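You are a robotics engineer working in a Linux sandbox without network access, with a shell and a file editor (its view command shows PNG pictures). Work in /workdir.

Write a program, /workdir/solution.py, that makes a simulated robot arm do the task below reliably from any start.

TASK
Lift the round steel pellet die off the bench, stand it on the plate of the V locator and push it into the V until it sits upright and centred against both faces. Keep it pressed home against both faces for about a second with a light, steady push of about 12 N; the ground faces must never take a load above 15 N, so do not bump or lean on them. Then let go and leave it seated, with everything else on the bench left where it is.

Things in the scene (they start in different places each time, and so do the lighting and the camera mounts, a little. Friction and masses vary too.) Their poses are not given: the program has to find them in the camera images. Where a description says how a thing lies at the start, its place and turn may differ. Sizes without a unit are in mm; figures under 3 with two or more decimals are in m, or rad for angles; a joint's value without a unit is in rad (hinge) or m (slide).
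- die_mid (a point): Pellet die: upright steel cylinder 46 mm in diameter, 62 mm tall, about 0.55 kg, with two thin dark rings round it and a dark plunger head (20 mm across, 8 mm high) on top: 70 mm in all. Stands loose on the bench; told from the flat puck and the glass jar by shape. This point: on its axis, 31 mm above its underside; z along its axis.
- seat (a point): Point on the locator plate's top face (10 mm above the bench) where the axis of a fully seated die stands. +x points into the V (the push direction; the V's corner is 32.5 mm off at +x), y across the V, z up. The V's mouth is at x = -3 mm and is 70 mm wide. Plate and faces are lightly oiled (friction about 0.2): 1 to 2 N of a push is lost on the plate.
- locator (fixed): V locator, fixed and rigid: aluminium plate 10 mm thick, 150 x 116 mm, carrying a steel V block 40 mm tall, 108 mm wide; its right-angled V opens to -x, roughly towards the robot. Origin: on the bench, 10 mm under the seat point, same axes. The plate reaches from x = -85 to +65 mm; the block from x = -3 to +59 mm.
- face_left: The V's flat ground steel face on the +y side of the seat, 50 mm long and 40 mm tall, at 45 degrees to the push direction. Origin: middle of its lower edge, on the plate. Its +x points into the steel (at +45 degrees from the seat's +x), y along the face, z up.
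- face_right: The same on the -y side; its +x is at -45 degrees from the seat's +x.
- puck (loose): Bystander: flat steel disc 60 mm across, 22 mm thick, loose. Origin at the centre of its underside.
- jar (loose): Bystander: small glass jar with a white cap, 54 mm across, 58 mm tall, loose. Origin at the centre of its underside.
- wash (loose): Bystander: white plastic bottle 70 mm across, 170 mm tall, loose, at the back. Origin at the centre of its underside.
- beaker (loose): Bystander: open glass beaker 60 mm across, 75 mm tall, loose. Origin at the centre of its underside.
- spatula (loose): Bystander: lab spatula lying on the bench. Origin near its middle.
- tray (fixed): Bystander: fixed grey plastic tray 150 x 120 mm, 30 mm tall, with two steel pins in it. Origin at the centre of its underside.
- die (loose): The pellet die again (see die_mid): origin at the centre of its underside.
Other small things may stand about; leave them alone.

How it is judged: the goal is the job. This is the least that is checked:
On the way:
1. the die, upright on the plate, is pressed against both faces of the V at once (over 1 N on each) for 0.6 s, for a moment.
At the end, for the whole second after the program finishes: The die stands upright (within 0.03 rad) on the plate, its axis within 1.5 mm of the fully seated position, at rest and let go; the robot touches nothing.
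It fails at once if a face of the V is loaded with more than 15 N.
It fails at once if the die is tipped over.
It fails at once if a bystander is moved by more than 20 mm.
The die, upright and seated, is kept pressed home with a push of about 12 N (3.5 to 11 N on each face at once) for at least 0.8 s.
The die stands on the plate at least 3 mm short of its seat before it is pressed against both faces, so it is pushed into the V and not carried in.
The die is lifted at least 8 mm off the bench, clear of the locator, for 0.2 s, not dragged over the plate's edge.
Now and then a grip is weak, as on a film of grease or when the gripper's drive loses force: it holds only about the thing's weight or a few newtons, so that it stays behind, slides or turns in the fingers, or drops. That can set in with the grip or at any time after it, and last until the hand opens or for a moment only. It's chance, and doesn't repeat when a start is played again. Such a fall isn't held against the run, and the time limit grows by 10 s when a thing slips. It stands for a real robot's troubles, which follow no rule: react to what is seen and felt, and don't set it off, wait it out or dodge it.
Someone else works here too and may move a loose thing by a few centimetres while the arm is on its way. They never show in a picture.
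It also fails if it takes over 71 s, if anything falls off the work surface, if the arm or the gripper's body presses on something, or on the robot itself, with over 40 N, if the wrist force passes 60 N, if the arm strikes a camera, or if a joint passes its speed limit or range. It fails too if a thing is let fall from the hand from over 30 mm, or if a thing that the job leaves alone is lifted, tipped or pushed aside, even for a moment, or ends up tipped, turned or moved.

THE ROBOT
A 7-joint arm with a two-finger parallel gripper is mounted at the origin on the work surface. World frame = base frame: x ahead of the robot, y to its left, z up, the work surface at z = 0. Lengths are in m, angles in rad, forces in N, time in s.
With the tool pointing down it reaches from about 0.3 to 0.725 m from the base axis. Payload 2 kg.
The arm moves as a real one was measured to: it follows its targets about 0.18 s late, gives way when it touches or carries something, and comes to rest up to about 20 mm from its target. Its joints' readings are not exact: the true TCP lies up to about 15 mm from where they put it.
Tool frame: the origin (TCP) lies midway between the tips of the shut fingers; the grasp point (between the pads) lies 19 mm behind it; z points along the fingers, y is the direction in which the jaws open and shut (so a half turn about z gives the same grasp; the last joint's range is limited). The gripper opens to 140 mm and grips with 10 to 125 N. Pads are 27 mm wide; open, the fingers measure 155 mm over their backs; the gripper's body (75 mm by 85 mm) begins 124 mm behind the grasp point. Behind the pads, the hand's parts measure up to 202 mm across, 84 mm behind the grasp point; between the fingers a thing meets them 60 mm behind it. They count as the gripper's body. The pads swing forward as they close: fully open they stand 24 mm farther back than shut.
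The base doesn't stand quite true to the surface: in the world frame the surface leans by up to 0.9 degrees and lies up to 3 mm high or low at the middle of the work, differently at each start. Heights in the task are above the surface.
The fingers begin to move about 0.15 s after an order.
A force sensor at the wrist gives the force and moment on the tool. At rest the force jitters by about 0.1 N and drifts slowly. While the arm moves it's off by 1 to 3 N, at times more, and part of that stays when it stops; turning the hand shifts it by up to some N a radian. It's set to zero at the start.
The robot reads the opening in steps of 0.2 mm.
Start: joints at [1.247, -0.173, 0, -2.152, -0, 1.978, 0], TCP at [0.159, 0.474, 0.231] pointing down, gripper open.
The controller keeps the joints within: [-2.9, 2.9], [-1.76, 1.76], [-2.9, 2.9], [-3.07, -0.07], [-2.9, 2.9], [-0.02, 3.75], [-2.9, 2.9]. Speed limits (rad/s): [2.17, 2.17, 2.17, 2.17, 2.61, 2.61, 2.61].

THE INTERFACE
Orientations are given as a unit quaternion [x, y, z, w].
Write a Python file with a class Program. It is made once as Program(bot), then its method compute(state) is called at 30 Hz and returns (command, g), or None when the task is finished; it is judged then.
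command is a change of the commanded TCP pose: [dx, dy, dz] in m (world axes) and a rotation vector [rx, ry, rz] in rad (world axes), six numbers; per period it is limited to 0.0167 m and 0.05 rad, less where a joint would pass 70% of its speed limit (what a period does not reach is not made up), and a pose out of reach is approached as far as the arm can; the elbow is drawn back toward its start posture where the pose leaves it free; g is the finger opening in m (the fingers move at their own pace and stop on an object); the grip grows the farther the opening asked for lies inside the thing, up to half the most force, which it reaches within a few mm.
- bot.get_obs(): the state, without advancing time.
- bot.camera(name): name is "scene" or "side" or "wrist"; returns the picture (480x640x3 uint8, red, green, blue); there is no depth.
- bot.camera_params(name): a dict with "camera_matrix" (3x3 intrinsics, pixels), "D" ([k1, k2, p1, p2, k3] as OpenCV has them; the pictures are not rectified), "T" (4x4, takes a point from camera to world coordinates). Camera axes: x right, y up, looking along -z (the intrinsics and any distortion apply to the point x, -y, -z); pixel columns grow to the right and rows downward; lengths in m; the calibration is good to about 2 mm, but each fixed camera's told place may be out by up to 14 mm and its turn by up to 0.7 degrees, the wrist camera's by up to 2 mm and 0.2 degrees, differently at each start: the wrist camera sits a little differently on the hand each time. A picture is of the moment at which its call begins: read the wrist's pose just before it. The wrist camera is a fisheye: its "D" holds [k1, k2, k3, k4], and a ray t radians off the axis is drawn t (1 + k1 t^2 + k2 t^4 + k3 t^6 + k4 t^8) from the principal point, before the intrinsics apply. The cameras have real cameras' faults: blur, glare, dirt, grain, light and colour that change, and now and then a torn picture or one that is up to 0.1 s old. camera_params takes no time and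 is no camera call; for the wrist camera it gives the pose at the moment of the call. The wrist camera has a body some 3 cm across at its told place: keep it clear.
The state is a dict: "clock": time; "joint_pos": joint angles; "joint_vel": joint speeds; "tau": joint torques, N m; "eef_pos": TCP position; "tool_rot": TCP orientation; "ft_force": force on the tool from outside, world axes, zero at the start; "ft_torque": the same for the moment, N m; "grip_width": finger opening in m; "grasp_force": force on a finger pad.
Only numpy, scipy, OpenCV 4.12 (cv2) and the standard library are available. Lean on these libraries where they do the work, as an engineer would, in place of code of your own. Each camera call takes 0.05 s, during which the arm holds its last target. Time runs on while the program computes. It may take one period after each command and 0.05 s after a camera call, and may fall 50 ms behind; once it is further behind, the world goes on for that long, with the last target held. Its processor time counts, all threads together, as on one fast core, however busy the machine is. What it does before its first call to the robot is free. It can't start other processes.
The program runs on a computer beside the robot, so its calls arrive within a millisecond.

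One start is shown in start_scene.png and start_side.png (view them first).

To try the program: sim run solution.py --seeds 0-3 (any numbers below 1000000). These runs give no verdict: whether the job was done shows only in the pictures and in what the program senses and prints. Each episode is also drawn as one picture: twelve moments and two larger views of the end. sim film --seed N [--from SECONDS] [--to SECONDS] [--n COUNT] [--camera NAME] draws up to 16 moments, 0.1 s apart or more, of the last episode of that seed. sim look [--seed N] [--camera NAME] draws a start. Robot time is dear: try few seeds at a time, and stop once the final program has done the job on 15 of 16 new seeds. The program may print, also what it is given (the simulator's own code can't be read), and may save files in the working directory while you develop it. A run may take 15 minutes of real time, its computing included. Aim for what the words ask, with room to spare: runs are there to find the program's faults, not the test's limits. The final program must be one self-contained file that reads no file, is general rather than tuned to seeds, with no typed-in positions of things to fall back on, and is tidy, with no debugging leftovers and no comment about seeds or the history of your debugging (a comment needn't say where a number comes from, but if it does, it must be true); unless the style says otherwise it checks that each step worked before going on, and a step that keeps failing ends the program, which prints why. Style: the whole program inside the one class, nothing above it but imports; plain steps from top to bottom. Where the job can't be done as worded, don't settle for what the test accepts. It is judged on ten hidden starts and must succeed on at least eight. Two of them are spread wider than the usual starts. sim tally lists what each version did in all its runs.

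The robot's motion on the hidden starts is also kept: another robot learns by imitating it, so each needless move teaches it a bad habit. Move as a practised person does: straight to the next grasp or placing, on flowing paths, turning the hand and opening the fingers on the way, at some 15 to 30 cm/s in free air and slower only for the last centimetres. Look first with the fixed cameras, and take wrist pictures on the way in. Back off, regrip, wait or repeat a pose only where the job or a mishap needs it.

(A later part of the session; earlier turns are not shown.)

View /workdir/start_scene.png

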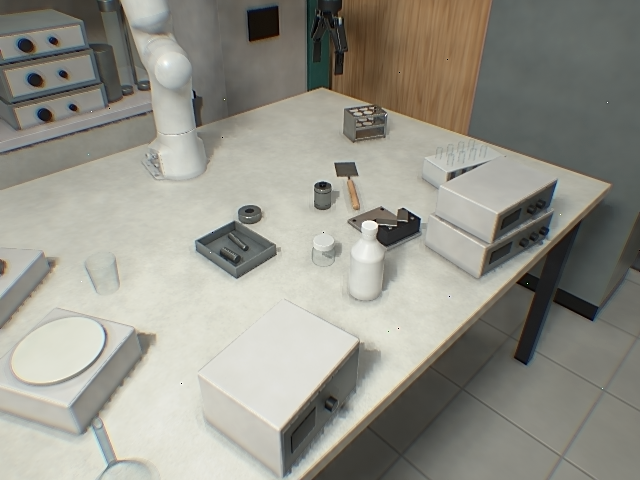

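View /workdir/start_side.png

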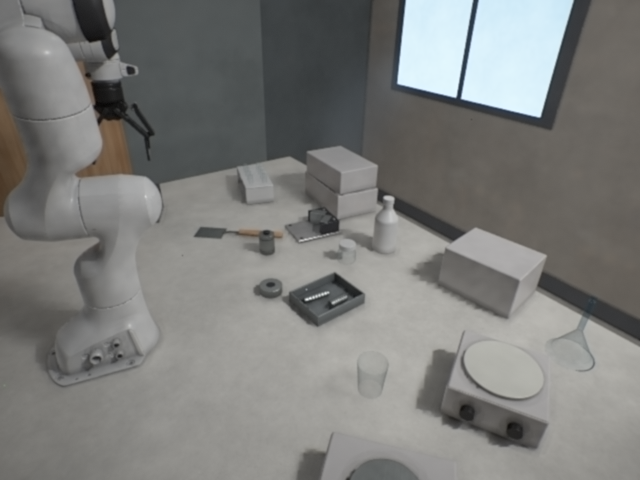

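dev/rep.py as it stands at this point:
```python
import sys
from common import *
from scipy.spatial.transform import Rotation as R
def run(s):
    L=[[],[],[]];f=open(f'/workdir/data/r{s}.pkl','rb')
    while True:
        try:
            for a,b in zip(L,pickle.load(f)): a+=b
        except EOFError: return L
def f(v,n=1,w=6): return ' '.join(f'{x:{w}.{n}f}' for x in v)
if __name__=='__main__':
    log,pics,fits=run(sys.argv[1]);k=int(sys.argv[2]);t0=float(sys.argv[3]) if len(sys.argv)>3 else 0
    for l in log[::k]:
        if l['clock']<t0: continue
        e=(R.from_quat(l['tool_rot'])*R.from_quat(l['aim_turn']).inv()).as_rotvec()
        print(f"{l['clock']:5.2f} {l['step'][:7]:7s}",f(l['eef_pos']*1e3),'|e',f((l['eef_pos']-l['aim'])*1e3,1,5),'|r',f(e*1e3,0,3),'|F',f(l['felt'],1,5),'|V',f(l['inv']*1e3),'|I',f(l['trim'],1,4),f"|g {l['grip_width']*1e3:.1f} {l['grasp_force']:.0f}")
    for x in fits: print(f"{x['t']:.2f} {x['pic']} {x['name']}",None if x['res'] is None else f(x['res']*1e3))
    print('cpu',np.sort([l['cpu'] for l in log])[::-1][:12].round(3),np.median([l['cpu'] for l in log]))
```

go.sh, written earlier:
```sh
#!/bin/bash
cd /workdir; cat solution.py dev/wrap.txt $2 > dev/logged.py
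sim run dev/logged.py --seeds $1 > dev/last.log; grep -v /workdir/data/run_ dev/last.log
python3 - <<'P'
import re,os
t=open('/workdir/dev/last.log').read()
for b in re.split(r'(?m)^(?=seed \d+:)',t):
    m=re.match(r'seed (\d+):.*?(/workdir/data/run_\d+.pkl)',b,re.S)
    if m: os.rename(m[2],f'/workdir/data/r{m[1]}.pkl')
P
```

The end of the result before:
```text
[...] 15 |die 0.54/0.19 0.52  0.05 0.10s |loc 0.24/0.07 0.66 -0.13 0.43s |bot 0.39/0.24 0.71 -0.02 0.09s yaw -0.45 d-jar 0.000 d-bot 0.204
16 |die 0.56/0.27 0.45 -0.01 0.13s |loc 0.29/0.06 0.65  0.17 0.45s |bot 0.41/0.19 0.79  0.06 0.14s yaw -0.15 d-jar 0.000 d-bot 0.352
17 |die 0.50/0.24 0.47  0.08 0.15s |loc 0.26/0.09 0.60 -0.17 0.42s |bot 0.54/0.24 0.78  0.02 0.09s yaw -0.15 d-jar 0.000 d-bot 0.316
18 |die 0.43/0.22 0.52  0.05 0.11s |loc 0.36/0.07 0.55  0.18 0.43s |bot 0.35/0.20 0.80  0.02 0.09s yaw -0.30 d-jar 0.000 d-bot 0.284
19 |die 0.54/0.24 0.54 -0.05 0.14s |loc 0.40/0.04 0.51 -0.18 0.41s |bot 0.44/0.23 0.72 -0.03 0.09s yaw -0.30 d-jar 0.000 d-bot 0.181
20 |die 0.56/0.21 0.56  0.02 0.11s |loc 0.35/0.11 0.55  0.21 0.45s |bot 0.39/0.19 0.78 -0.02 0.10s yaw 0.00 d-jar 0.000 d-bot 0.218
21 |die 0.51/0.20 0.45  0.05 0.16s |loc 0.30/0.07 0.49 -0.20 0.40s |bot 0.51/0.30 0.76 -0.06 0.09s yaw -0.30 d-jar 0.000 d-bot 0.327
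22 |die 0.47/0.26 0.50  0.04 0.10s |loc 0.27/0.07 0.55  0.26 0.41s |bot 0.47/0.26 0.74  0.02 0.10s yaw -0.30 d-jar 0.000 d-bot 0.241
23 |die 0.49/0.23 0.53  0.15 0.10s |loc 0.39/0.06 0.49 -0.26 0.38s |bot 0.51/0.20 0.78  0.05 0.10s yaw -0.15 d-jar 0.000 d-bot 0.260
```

```bash
cd /workdir/dev; ./go.sh 5; python3 rep.py 5 4
```

```text
seed 5: ran (17.05 s, 0.13 s of it while the program computed)
  peaks (forces smoothed over 0.04 s; joint_speed as a share of its limit): {'wrist_N': 25.24, 'joint_speed': 0.28}
  printed:
    hand [ 0.98174696 -0.         43.81598736] None
    Try 1: the wrist camera does not show the locator
    Try 2: the die struck something
    Stopped: no upright die to be seen.
seed 5 drawn, picture: /workdir/pics/film_26_5.png
1 run
 0.00 survey   158.8  473.2  229.6 |e   0.0   0.0   0.0 |r   0   0   0 |F   0.0   0.0   0.0 |V    0.0    0.0    0.0 |I  0.0  0.0  0.0  0.0  0.0  0.0 |g 140.0 0
 0.57 grasp    158.9  473.0  229.5 |e  -8.7  13.9   0.5 |r  -0   0   2 |F   0.0   0.0   0.0 |V    0.0    0.0    0.0 |I  0.8 -2.8 -0.4  0.9  0.1  0.1 |g 140.0 0
 0.70 grasp    163.4  467.3  226.6 |e -14.9  25.2  -1.6 |r  -6   4   1 |F   0.0   0.0   0.0 |V    0.0    0.0    0.0 |I  0.8 -4.7 -0.3  1.5  0.1  0.1 |g 121.8 0
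 0.83 grasp    173.4  454.2  224.4 |e -20.4  36.7  -2.6 |r -10   9  18 |F   0.0   0.0   0.0 |V    0.0    0.0    0.0 |I -0.2 -7.2  0.3  2.4 -0.4  0.3 |g 88.4 0
 0.97 grasp    186.8  434.7  226.7 |e -26.4  48.2   1.4 |r  -6   7  56 |F   0.0   0.0   0.0 |V    0.0    0.0    0.0 |I -1.7 -10.2  0.3  3.5 -1.0  0.3 |g 68.0 0
 1.10 grasp    204.3  405.6  229.5 |e -28.8  50.6   6.1 |r  -2   1  86 |F   0.0   0.0   0.0 |V    0.0    0.0    0.0 |I -2.7 -12.6 -0.8  4.4 -1.5  0.4 |g 68.0 0
 1.23 grasp    224.1  369.3  227.4 |e -28.7  45.9   6.2 |r  -0   3 107 |F   0.0   0.0   0.0 |V    0.0    0.0    0.0 |I -3.3 -13.1 -2.2  4.7 -1.8  0.4 |g 68.0 0
 1.37 grasp    244.3  335.1  221.8 |e -28.4  43.3   3.1 |r   3   6 125 |F   0.0   0.0   0.0 |V    0.0    0.0    0.0 |I -3.9 -11.8 -2.6  4.4 -2.1  0.4 |g 68.0 0
 1.50 grasp    262.7  306.4  217.8 |e -29.7  46.1   1.6 |r   5   6 152 |F   0.0   0.0   0.0 |V    0.0    0.0    0.0 |I -4.5 -10.5 -1.8  3.9 -2.3  0.2 |g 68.0 0
 1.63 grasp    282.4  277.9  216.9 |e -29.8  49.1   3.8 |r   7   3 170 |F   0.0   0.0   0.0 |V    0.0    0.0    0.0 |I -4.9 -10.2 -1.2  3.5 -2.6 -0.1 |g 68.0 0
 1.77 grasp    304.2  244.6  215.9 |e -27.7  47.3   6.1 |r   7  -1 159 |F   0.0   0.0   0.0 |V    0.0    0.0    0.0 |I -5.5 -10.0 -1.2  3.3 -2.8 -0.4 |g 68.0 0
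 1.90 grasp    323.0  209.4  212.3 |e -28.8  43.6   6.3 |r   7   2 151 |F   0.0   0.0   0.0 |V    0.0    0.0    0.0 |I -5.9 -8.5 -1.4  2.7 -2.9 -0.5 |g 68.0 0
 2.03 grasp    340.3  179.6  207.9 |e -31.1  45.2   6.2 |r  10   1 147 |F   0.0   0.0   0.0 |V    0.0    0.0    0.0 |I -5.5 -6.6 -1.3  2.1 -2.9 -0.6 |g 68.0 0
 2.17 grasp    358.1  151.4  205.8 |e -33.1  48.4   8.8 |r  13  -8 138 |F   0.0   0.0   0.0 |V    0.0    0.0    0.0 |I -3.4 -5.2 -1.2  1.4 -2.1 -0.7 |g 68.0 0
 2.30 grasp    375.9  119.7  201.0 |e -34.9  47.9   9.6 |r  16 -13 121 |F   0.0   0.0   0.0 |V    0.0    0.0    0.0 |I  0.6 -3.7 -1.2  0.7 -0.7 -0.7 |g 68.0 0
 2.43 grasp    395.5   86.8  194.0 |e -34.4  45.5   8.8 |r  15  -9  92 |F   0.0   0.0   0.0 |V    0.0    0.0    0.0 |I  5.1 -1.9 -0.6 -0.1  0.9 -0.7 |g 68.0 0
 2.62 grasp    426.6   46.5  186.3 |e -31.7  46.5  11.8 |r   2  -6  44 |F   0.0   0.0   0.0 |V    0.0    0.0    0.0 |I  8.6 -1.3 -0.0 -0.4  2.3 -0.4 |g 68.0 0
 2.75 grasp    444.2   22.0  180.2 |e -32.1  48.5  13.9 |r -11  -4  29 |F   0.0   0.0   0.0 |V    0.0    0.0    0.0 |I 10.3 -3.0 -0.3  0.4  2.9 -0.1 |g 68.0 0
 2.93 grasp    471.7  -24.4  168.7 |e -24.5  32.8  13.7 |r  -4  -6   7 |F   0.0   0.0   0.0 |V    0.0    0.0    0.0 |I 14.6 -5.2 -0.9  1.6  4.4  0.1 |g 68.0 0
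 3.12 grasp    494.5  -62.8  156.4 |e -17.8  19.6  14.3 |r  -2  -1 -15 |F   0.0   0.0   0.0 |V    0.0    0.0    0.0 |I 15.0 -3.0 -1.2  1.2  5.0  0.2 |g 68.0 0
 3.25 grasp    505.9  -74.0  146.5 |e -15.7  23.0  14.8 |r -12   7  -8 |F   0.0   0.0   0.0 |V    0.0    0.0    0.0 |I 14.8 -2.6 -1.4  1.4  4.8  0.4 |g 68.0 0
 3.43 grasp    520.6  -88.3  131.9 |e  -9.8  22.8  16.9 |r  -4   3   8 |F   0.0   0.0   0.0 |V    0.0    0.0    0.0 |I 14.8 -5.7 -1.3  2.6  4.7  0.5 |g 68.0 0
 3.62 grasp    529.5 -117.9  118.4 |e  -4.3  -1.7  20.2 |r  -4   0  -7 |F   0.0   0.0   0.0 |V    0.0    0.0    0.0 |I 14.8 -5.4 -1.8  2.7  4.5  0.5 |g 68.0 0
 3.75 grasp    532.8 -127.1  106.6 |e  -1.0 -11.1  14.3 |r  -7   3  -8 |F   0.0   0.0   0.0 |V    0.0    0.0    0.0 |I 14.2 -2.7 -2.7  2.1  4.1  0.5 |g 68.0 0
 3.93 grasp    539.5 -108.5   89.5 |e   5.8   6.2   7.8 |r  -5   7  17 |F   0.0   0.0   0.0 |V    0.0    0.0    0.0 |I 10.6 -2.9 -3.0  2.2  2.8  0.5 |g 68.0 0
 4.12 grasp    539.2 -112.9   81.2 |e   5.7   1.0  12.2 |r  -6   4   6 |F   0.0   0.0   0.0 |V    0.0    0.0    0.0 |I  5.4 -5.2 -1.4  2.7  1.1  0.3 |g 68.0 0
 4.25 grasp    534.1 -128.7   77.6 |e   0.8 -15.1  18.0 |r  -5   1 -17 |F   0.0   0.0   0.0 |V    0.0    0.0    0.0 |I  3.4 -2.9 -2.2  2.1  0.3  0.4 |g 68.0 0
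 4.43 grasp    532.4 -113.2   63.9 |e  -0.8   0.1  16.3 |r   4  -3   5 |F   0.0   0.0   0.0 |V    0.0    0.0    0.0 |I  3.8  0.1 -3.9  1.3  0.3  0.4 |g 68.0 0
 4.62 grasp    534.8 -102.2   46.9 |e   1.6  10.6   4.3 |r  -0  -0  24 |F   0.0   0.0   0.0 |V    0.0    0.0    0.0 |I  4.3 -3.2 -3.9  2.0  0.5  0.1 |g 68.0 0
 4.75 grasp    531.9 -115.2   38.2 |e  -1.3  -2.7  -3.3 |r  -6   5   3 |F  -0.0   0.3   4.6 |V    0.0    0.0    0.0 |I  4.0 -4.3 -2.5  2.4  0.5  0.0 |g 68.0 0
 4.88 grasp    530.1 -123.8   37.8 |e  -3.0 -11.6  -3.3 |r  -3   4 -15 |F  -2.1   0.8   5.0 |V    0.0    0.0    0.0 |I  4.0 -2.2 -0.9  2.0  0.5  0.1 |g 65.7 1
 5.02 carry    534.3 -114.3   40.4 |e   1.1  -2.1  -2.3 |r   2  -2   0 |F   0.0  -2.6   2.7 |V  -27.1  204.6   -3.4 |I  3.8 -0.4 -0.1  1.4  0.6  0.1 |g 42.7 64
 5.15 carry    536.4 -102.7   40.0 |e   3.2   9.8 -12.6 |r   6  -2  18 |F   1.2   1.2   4.9 |V  -23.2  216.0   -3.8 |I  2.9 -1.4  0.5  1.3  0.5 -0.0 |g 42.7 64
 5.28 carry    536.4 -106.3   41.1 |e   2.9   7.7 -30.3 |r   7  -5   6 |F   0.0   0.5   0.2 |V  -23.7  212.5   -2.7 |I  1.8 -2.9  2.0  1.3  0.5 -0.2 |g 42.7 64
 5.42 carry    536.4 -118.9   52.1 |e   1.7   1.3 -45.8 |r   3  -9  -6 |F  -0.2  -1.6  -1.8 |V  -25.4  199.8    8.3 |I  0.8 -1.8  5.6  0.4  0.9 -0.2 |g 42.7 64
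 5.60 carry    537.1 -119.7   93.6 |e  -2.7  28.5 -29.9 |r   7  -2   3 |F   0.7  -1.8   0.4 |V  -25.1  199.1   49.7 |I -1.1  1.0  8.1 -0.9  0.7 -0.4 |g 42.7 64
 5.73 carry    541.0 -119.6  124.2 |e  -4.3  57.5   0.3 |r   9 -15   4 |F   0.8   3.1   3.1 |V  -20.7  198.7   80.4 |I -1.0 -1.1  7.4 -0.7  1.0 -0.4 |g 42.7 64
 5.87 carry    542.3 -150.2  138.3 |e  -8.3  55.7  14.5 |r   1 -22 -19 |F   0.0   1.4   4.6 |V  -23.7  167.8   94.5 |I  2.5 -5.8  4.5  0.7  2.2 -0.1 |g 42.7 64
 6.05 carry    539.7 -218.6  129.3 |e -17.8  24.4   5.5 |r -17  -3 -11 |F  -2.1  -3.6   2.7 |V  -37.4   99.9   85.5 |I  9.7 -6.3  0.9  1.8  4.3  0.2 |g 42.7 64
 6.18 carry    545.9 -243.8  115.4 |e -16.0  22.7  -8.5 |r -21  13  -6 |F  -2.4  -4.1  -1.0 |V  -35.8   74.0   71.5 |I 13.3 -4.1  2.1  2.1  5.0  0.2 |g 42.7 64
 6.37 carry    570.1 -247.8  119.6 |e   2.7  46.3   0.2 |r  -1   2   3 |F   1.2  -0.1  -0.6 |V  -11.9   67.2   75.8 |I 11.6 -7.0  5.2  3.3  4.4  0.4 |g 42.7 64
 6.55 carry    572.8 -284.2  133.4 |e   1.1  24.9  31.1 |r  -7 -14   2 |F   2.2   1.2   1.8 |V  -14.0   30.5   89.6 |I 10.1 -12.9  2.6  5.0  4.0  0.5 |g 42.7 64
 6.68 carry    558.3 -324.9  124.2 |e -15.2 -11.9  34.9 |r  -6  -5 -10 |F  -1.3  -3.8   4.6 |V  -34.7   -7.6   80.4 |I 12.8 -11.3 -1.5  4.5  4.6  0.5 |g 42.7 64
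 6.87 carry    562.3 -323.0   82.1 |e -12.8  -8.3   7.1 |r   4  23   8 |F  -1.5  -2.8  -1.7 |V  -31.7   -5.7   38.3 |I 14.9 -3.9 -2.4  2.3  4.7  0.4 |g 42.7 64
 7.05 carry    583.6 -301.8   61.7 |e   7.6  13.1  -4.1 |r  -7  19  32 |F  -0.1   0.6  -2.8 |V   -7.4   11.7   17.9 |I  9.1 -5.0  2.8  2.6  2.6  0.1 |g 42.7 64
 7.18 set_dow  584.6 -310.6   70.9 |e   8.7   4.3   5.1 |r  -3  -2   6 |F   0.1   1.5   1.0 |V   -6.7    2.8   27.1 |I  4.5 -6.5  3.8  3.1  1.1 -0.0 |g 42.7 64
 7.37 set_dow  575.3 -332.2   77.9 |e  -0.7 -17.3  12.1 |r  -2 -15 -30 |F  -1.2  -3.2   2.7 |V  -18.6  -17.2   34.1 |I  2.7 -1.8 -0.3  1.5  0.4  0.2 |g 42.7 64
 7.55 set_dow  574.9 -308.7   63.4 |e  -1.0   6.2  -2.4 |r  20   1   2 |F  -2.1  -3.0   1.4 |V  -16.0    7.1   19.6 |I  2.8  1.8 -1.7 -0.2  0.4  0.3 |g 42.7 64
 7.68 set_dow  578.6 -298.4   56.3 |e   2.7  16.5  -9.6 |r   7  13  31 |F  -1.3   0.5  -1.0 |V  -11.4   16.4   12.4 |I  1.7 -1.0  0.2  0.2  0.2  0.0 |g 42.7 64
 7.87 set_dow  578.9 -318.3   65.2 |e   3.0  -3.4  -0.6 |r  -7  -8   1 |F  -0.3  -1.2   0.6 |V  -13.3   -4.2   21.4 |I  0.7 -3.1  2.3  0.9  0.2 -0.1 |g 42.7 64
 8.05 set_dow  575.0 -328.0   70.8 |e  -0.9 -13.1   5.0 |r  -7 -14 -16 |F  -0.8  -3.3   1.7 |V  -18.3  -13.2   27.0 |I  1.9  0.4  1.4  0.2  0.9 -0.0 |g 42.7 64
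 8.18 set_dow  579.1 -312.0   68.0 |e   3.2   2.9   2.2 |r   7  -9   5 |F  -0.2  -1.7   1.0 |V  -12.0    2.6   24.2 |I  2.3  1.5  0.8 -0.3  1.2 -0.0 |g 42.7 64
 8.37 set_dow  581.0 -302.9   64.8 |e   5.1  12.0  -1.0 |r   7  -2  16 |F   0.5   0.1   0.8 |V   -9.0   11.5   21.0 |I  1.0 -1.7  0.9  0.2  1.1 -0.3 |g 42.7 64
 8.55 set_dow  573.1 -317.6   64.8 |e  -2.8  -2.7  -1.0 |r   3   1  -6 |F   0.6  -0.3   1.0 |V  -19.2   -2.1   21.0 |I  1.1 -2.5  1.3  0.2  1.2 -0.3 |g 42.7 64
 8.68 set_dow  569.0 -324.8   64.8 |e  -6.9  -9.9  -1.0 |r  -0   3 -15 |F  -1.6  -3.1   0.8 |V  -24.5   -8.7   21.0 |I  2.5 -0.4  1.6 -0.4  1.6 -0.2 |g 42.7 64
 8.87 set_dow  577.2 -309.3   64.2 |e   1.3   5.6  -1.7 |r   6   1  11 |F   0.6  -0.7   1.3 |V  -13.9    5.6   20.3 |I  3.2  0.3  2.0 -0.7  1.8 -0.3 |g 42.7 64
 9.05 set_dow  579.5 -306.2   64.6 |e   3.5   8.7  -1.3 |r   4   1   6 |F   0.8   0.8   1.1 |V  -11.2    8.2   20.7 |I  2.0 -2.5  2.5 -0.1  1.6 -0.4 |g 42.7 64
 9.18 let_go   574.2 -317.7   65.4 |e  -2.8  -6.0   0.4 |r  -1   2  -8 |F  -0.4  -1.2   1.8 |V  -18.3   -2.6   21.6 |I  1.8 -2.2  2.5 -0.2  1.4 -0.3 |g 42.7 64
 9.32 let_go   571.4 -320.7   64.1 |e  -5.6  -9.0  -0.9 |r  -1   5 -12 |F  -1.9  -2.6   3.6 |V  -21.5   -5.1   20.3 |I  2.4  0.1  2.5 -0.8  1.5 -0.2 |g 52.8 0
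 9.45 let_go   577.8 -309.1   63.8 |e   0.8   2.6  -6.8 |r   4   2   6 |F   0.3  -0.9   5.2 |V  -13.3    5.6   20.0 |I  2.4  1.0  2.7 -1.1  1.4 -0.3 |g 68.0 0
 9.58 let_go   581.0 -304.4   65.0 |e   4.0   7.3 -19.6 |r   1   1  11 |F   0.1   0.1   4.6 |V   -9.4    9.7   21.2 |I  1.3 -0.3  2.9 -0.8  1.1 -0.3 |g 68.0 0
 9.72 let_go   580.2 -311.2   71.7 |e   3.2   0.6 -27.4 |r  -5  -7   1 |F   0.5  -0.8   4.9 |V  -11.0    2.8   27.9 |I  0.7 -1.5  4.2 -0.4  1.1 -0.4 |g 68.0 0
 9.85 let_go   576.1 -317.3   87.4 |e  -0.9  -5.5 -23.6 |r  -4  -6  -8 |F  -1.2  -2.1   4.8 |V  -16.0   -2.6   43.6 |I  1.5 -1.1  6.2 -0.2  1.8 -0.3 |g 68.0 0
 9.98 let_go   575.4 -314.2  108.5 |e  -1.6  -2.5 -11.5 |r   0  -2  -3 |F  -1.1  -1.3   5.8 |V  -16.3    0.8   64.7 |I  2.3 -0.3  6.4 -0.4  2.1 -0.3 |g 68.0 0
10.12 let_go   579.3 -309.0  123.0 |e   2.3   2.7  -3.2 |r  -1  -9   7 |F   0.0  -0.7   7.0 |V  -11.5    5.3   79.2 |I  2.8 -0.7  4.7 -0.4  2.3 -0.3 |g 68.0 0
10.25 let_go   578.0 -309.0  124.5 |e   1.0   2.7  -5.1 |r  -3  -5   5 |F   0.1  -1.1   5.0 |V  -12.9    5.3   80.7 |I  3.7 -2.0  3.9  0.0  2.7 -0.4 |g 68.0 0
10.43 grasp    574.0 -311.6  126.0 |e  -2.4   0.8  -0.4 |r   0   3  -1 |F  -0.8  -0.3   4.8 |V  -17.6    3.5   82.2 |I  5.5 -3.2  5.2  0.5  3.4 -0.4 |g 68.0 0
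10.57 grasp    576.2 -313.8  130.6 |e   1.5   0.9  15.2 |r  -2  -1  -2 |F  -0.3  -1.2   6.0 |V  -15.5    1.0   86.8 |I  6.2 -3.1  5.4  0.6  3.6 -0.4 |g 68.0 0
10.75 grasp    575.9 -312.5  127.1 |e   3.0   4.7  29.1 |r   0   4  -1 |F   0.1  -0.8   5.8 |V  -15.8    2.4   83.3 |I  5.0 -2.9  2.4  0.4  2.8 -0.3 |g 68.0 0
10.93 grasp    572.7 -316.7  102.8 |e  -0.1   0.6  16.4 |r  -0   7  -8 |F  -0.3  -0.7   6.1 |V  -19.8   -1.2   59.0 |I  2.6 -2.5 -1.3  0.0  1.4 -0.2 |g 68.0 0
11.07 grasp    570.0 -320.6   81.7 |e  -2.7  -3.4   4.6 |r  -1   9 -15 |F  -0.3  -0.9   4.9 |V  -23.1   -4.8   37.9 |I  1.9 -1.8  0.1 -0.0  1.0 -0.0 |g 68.0 0
11.25 grasp    572.6 -316.7   76.6 |e  -0.0   0.6  12.4 |r   2   7  -9 |F  -0.3  -1.0   4.9 |V  -19.8   -1.1   32.8 |I  0.5 -0.7  2.2 -0.3  0.4  0.2 |g 68.0 0
11.43 grasp    576.5 -315.5   74.0 |e   4.1   1.3  19.5 |r  -3  -5  -5 |F   0.1  -0.8   6.5 |V  -15.3   -0.8   30.2 |I -1.3 -1.0 -0.3 -0.3 -0.5  0.3 |g 68.0 0
11.57 grasp    571.1 -316.9   61.4 |e  -1.2  -0.4   8.8 |r  -2  -1  -6 |F  -0.2  -1.0   6.0 |V  -21.1   -1.3   17.6 |I -0.9 -1.7 -2.1 -0.1 -0.4  0.4 |g 68.0 0
11.75 grasp    567.4 -317.4   43.7 |e  -5.1  -1.2  -8.4 |r   3   8  -4 |F  -1.1  -1.8   4.2 |V  -25.2   -1.0   -0.2 |I  0.7 -1.6 -0.3 -0.0  0.1  0.5 |g 68.0 0
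11.93 grasp    574.4 -314.8   47.6 |e   1.8   1.3  -4.3 |r   0  -4   4 |F  -0.2  -1.3   4.9 |V  -17.4    0.4    3.7 |I  1.1 -1.8  2.7  0.1  0.5  0.4 |g 68.0 0
12.07 grasp    578.7 -315.9   55.9 |e   6.1   0.1   4.0 |r  -6 -16   6 |F   0.2  -0.8   6.3 |V  -12.7   -1.8   12.1 |I  0.9 -2.3  2.8  0.3  0.8  0.4 |g 68.0 0
12.25 grasp    573.6 -318.0   54.8 |e   0.9  -2.3   2.9 |r  -3  -6   3 |F   0.1  -1.0   5.9 |V  -18.5   -2.8   11.0 |I  1.3 -2.5  1.7  0.4  1.2  0.3 |g 68.0 0
12.38 grasp    571.5 -317.7   51.7 |e  -1.1  -2.2  -0.2 |r  -0  -0   2 |F  -0.3  -0.2   4.9 |V  -20.8   -2.1    7.8 |I  1.8 -2.1  1.5  0.3  1.4  0.3 |g 68.0 0
12.52 grasp    572.2 -315.4   50.6 |e  -0.4   0.0  -1.3 |r   2   0   5 |F  -0.0  -0.1   4.6 |V  -19.8    0.2    6.8 |I  2.0 -1.8  1.8  0.2  1.5  0.2 |g 58.1 0
12.65 carry    573.2 -315.1   51.9 |e   0.6   0.3  -3.3 |r  -0  -1   8 |F  -0.3  -0.2   2.0 |V  -20.0    0.2    7.5 |I  2.0 -1.8  1.9  0.2  1.5  0.1 |g 42.6 64
12.78 carry    573.0 -315.0   51.4 |e   0.3   0.4 -16.0 |r   0  -0   8 |F  -0.1  -0.1   3.6 |V  -20.2    0.4    7.1 |I  2.0 -1.8  2.1  0.1  1.5 -0.0 |g 42.6 64
12.92 carry    573.3 -315.2   53.4 |e   0.7   0.2 -34.9 |r  -0  -1   8 |F  -0.5  -0.1  -1.1 |V  -19.8    0.1    9.0 |I  2.0 -1.9  3.4  0.2  1.7 -0.1 |g 42.6 64
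13.05 let_go   573.9 -315.2   68.5 |e   0.3   0.0   9.9 |r   2  -0   8 |F  -0.8   0.1  -2.0 |V  -19.3    0.0   24.2 |I  1.9 -1.7  3.0  0.1  1.7 -0.2 |g 42.6 64
13.18 let_go   574.8 -315.4   84.8 |e   1.2  -0.1  26.2 |r   2  -3   4 |F  -0.6   0.6   7.2 |V  -18.3   -0.3   40.5 |I  0.9 -1.0 -3.8 -0.7  0.7 -0.3 |g 52.4 0
13.32 let_go   573.8 -318.4   65.1 |e   0.2  -3.2   0.9 |r  -9  -5   2 |F   1.2  -0.7   8.2 |V  -19.8   -3.6   20.7 |I  0.9 -0.8 -8.5 -0.9  0.3 -0.3 |g 68.0 0
13.45 let_go   570.6 -319.8   47.4 |e  -3.0  -4.5 -30.8 |r  -7   6   0 |F  -6.0   2.5  30.1 |V  -23.6   -4.3    3.1 |I  1.7 -0.5 -5.8 -0.5  0.7 -0.3 |g 68.0 4
13.58 let_go   572.0 -317.1   55.9 |e  -1.7  -1.8 -36.9 |r  -5   5   4 |F  -0.8  -0.6   3.5 |V  -21.8   -1.7   11.5 |I  2.0 -0.1 -1.8 -0.2  1.1 -0.3 |g 68.0 0
13.72 let_go   574.8 -313.4   75.4 |e   1.2   1.9 -29.2 |r  -2   2   6 |F  -0.2  -0.1   3.3 |V  -18.3    1.6   31.0 |I  1.9 -0.6  2.1  0.3  1.3 -0.4 |g 68.0 0
13.85 let_go   574.8 -313.6  100.4 |e   1.2   1.7 -13.2 |r  -2  -1   3 |F  -0.1   0.0   5.9 |V  -18.1    1.4   56.0 |I  1.6 -1.3  3.0  0.6  1.3 -0.4 |g 68.0 0
13.98 let_go   572.6 -315.9  115.0 |e  -1.0  -0.7  -4.8 |r  -3  -5  -2 |F  -0.1  -0.2   6.4 |V  -20.5   -0.7   70.7 |I  2.5 -1.9  1.7  0.8  1.6 -0.4 |g 68.0 0
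14.12 let_go   570.6 -315.9  115.2 |e  -3.0  -0.6  -8.0 |r  -1  -1  -4 |F  -0.6  -0.2   4.8 |V  -22.7   -0.2   70.9 |I  4.3 -2.4  1.6  1.1  2.3 -0.4 |g 68.0 0
14.60 find_di  576.4 -314.2  126.2 |e   2.8   1.0   2.6 |r   0  -3   2 |F  -0.5   0.3   4.5 |V  -16.5    0.6   81.8 |I  4.9 -3.0  2.2  1.3  2.6 -0.4 |g 68.0 0
2.53 6 die  536.0 -118.9   -2.8    0.0
2.78 7 die  534.4 -117.7   -1.2    0.0
3.03 8 die None
3.28 9 die  533.7 -115.7   -2.7    0.0
3.53 10 die  533.7 -114.1   -5.6    0.0
3.78 11 die  533.2 -113.2   -4.7    0.0
4.03 12 die  532.9 -113.4   -4.2    0.0
4.28 13 die  533.2 -112.1   -3.6    0.0
4.53 14 die  533.6 -112.2   -5.0    0.0
5.48 15 die None
5.97 16 locator None
6.22 17 locator None
6.47 18 locator None
6.72 19 locator None
6.97 20 locator None
7.22 21 locator None
7.47 22 locator None
7.72 23 locator None
7.97 24 locator None
8.22 25 locator None
8.47 26 locator None
8.72 27 locator None
8.97 28 locator None
10.35 29 die  572.5 -317.4    4.0    0.0
10.60 30 die  573.1 -317.2    1.4    0.0
10.85 31 die  572.1 -317.2    4.5    0.0
11.10 32 die  572.6 -316.1    6.4    0.0
11.35 33 die  572.0 -316.3    6.9    0.0
11.60 34 die  572.7 -315.4    6.9    0.0
11.85 35 die None
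12.10 36 die  572.6 -315.3    6.0    0.0
14.22 37 die None
14.60 44 die None
14.98 51 die None
15.37 58 die None
cpu [0.816 0.673 0.496 0.435 0.428 0.244 0.229 0.132 0.123 0.12  0.119 0.119] 0.0009325929999999261
```

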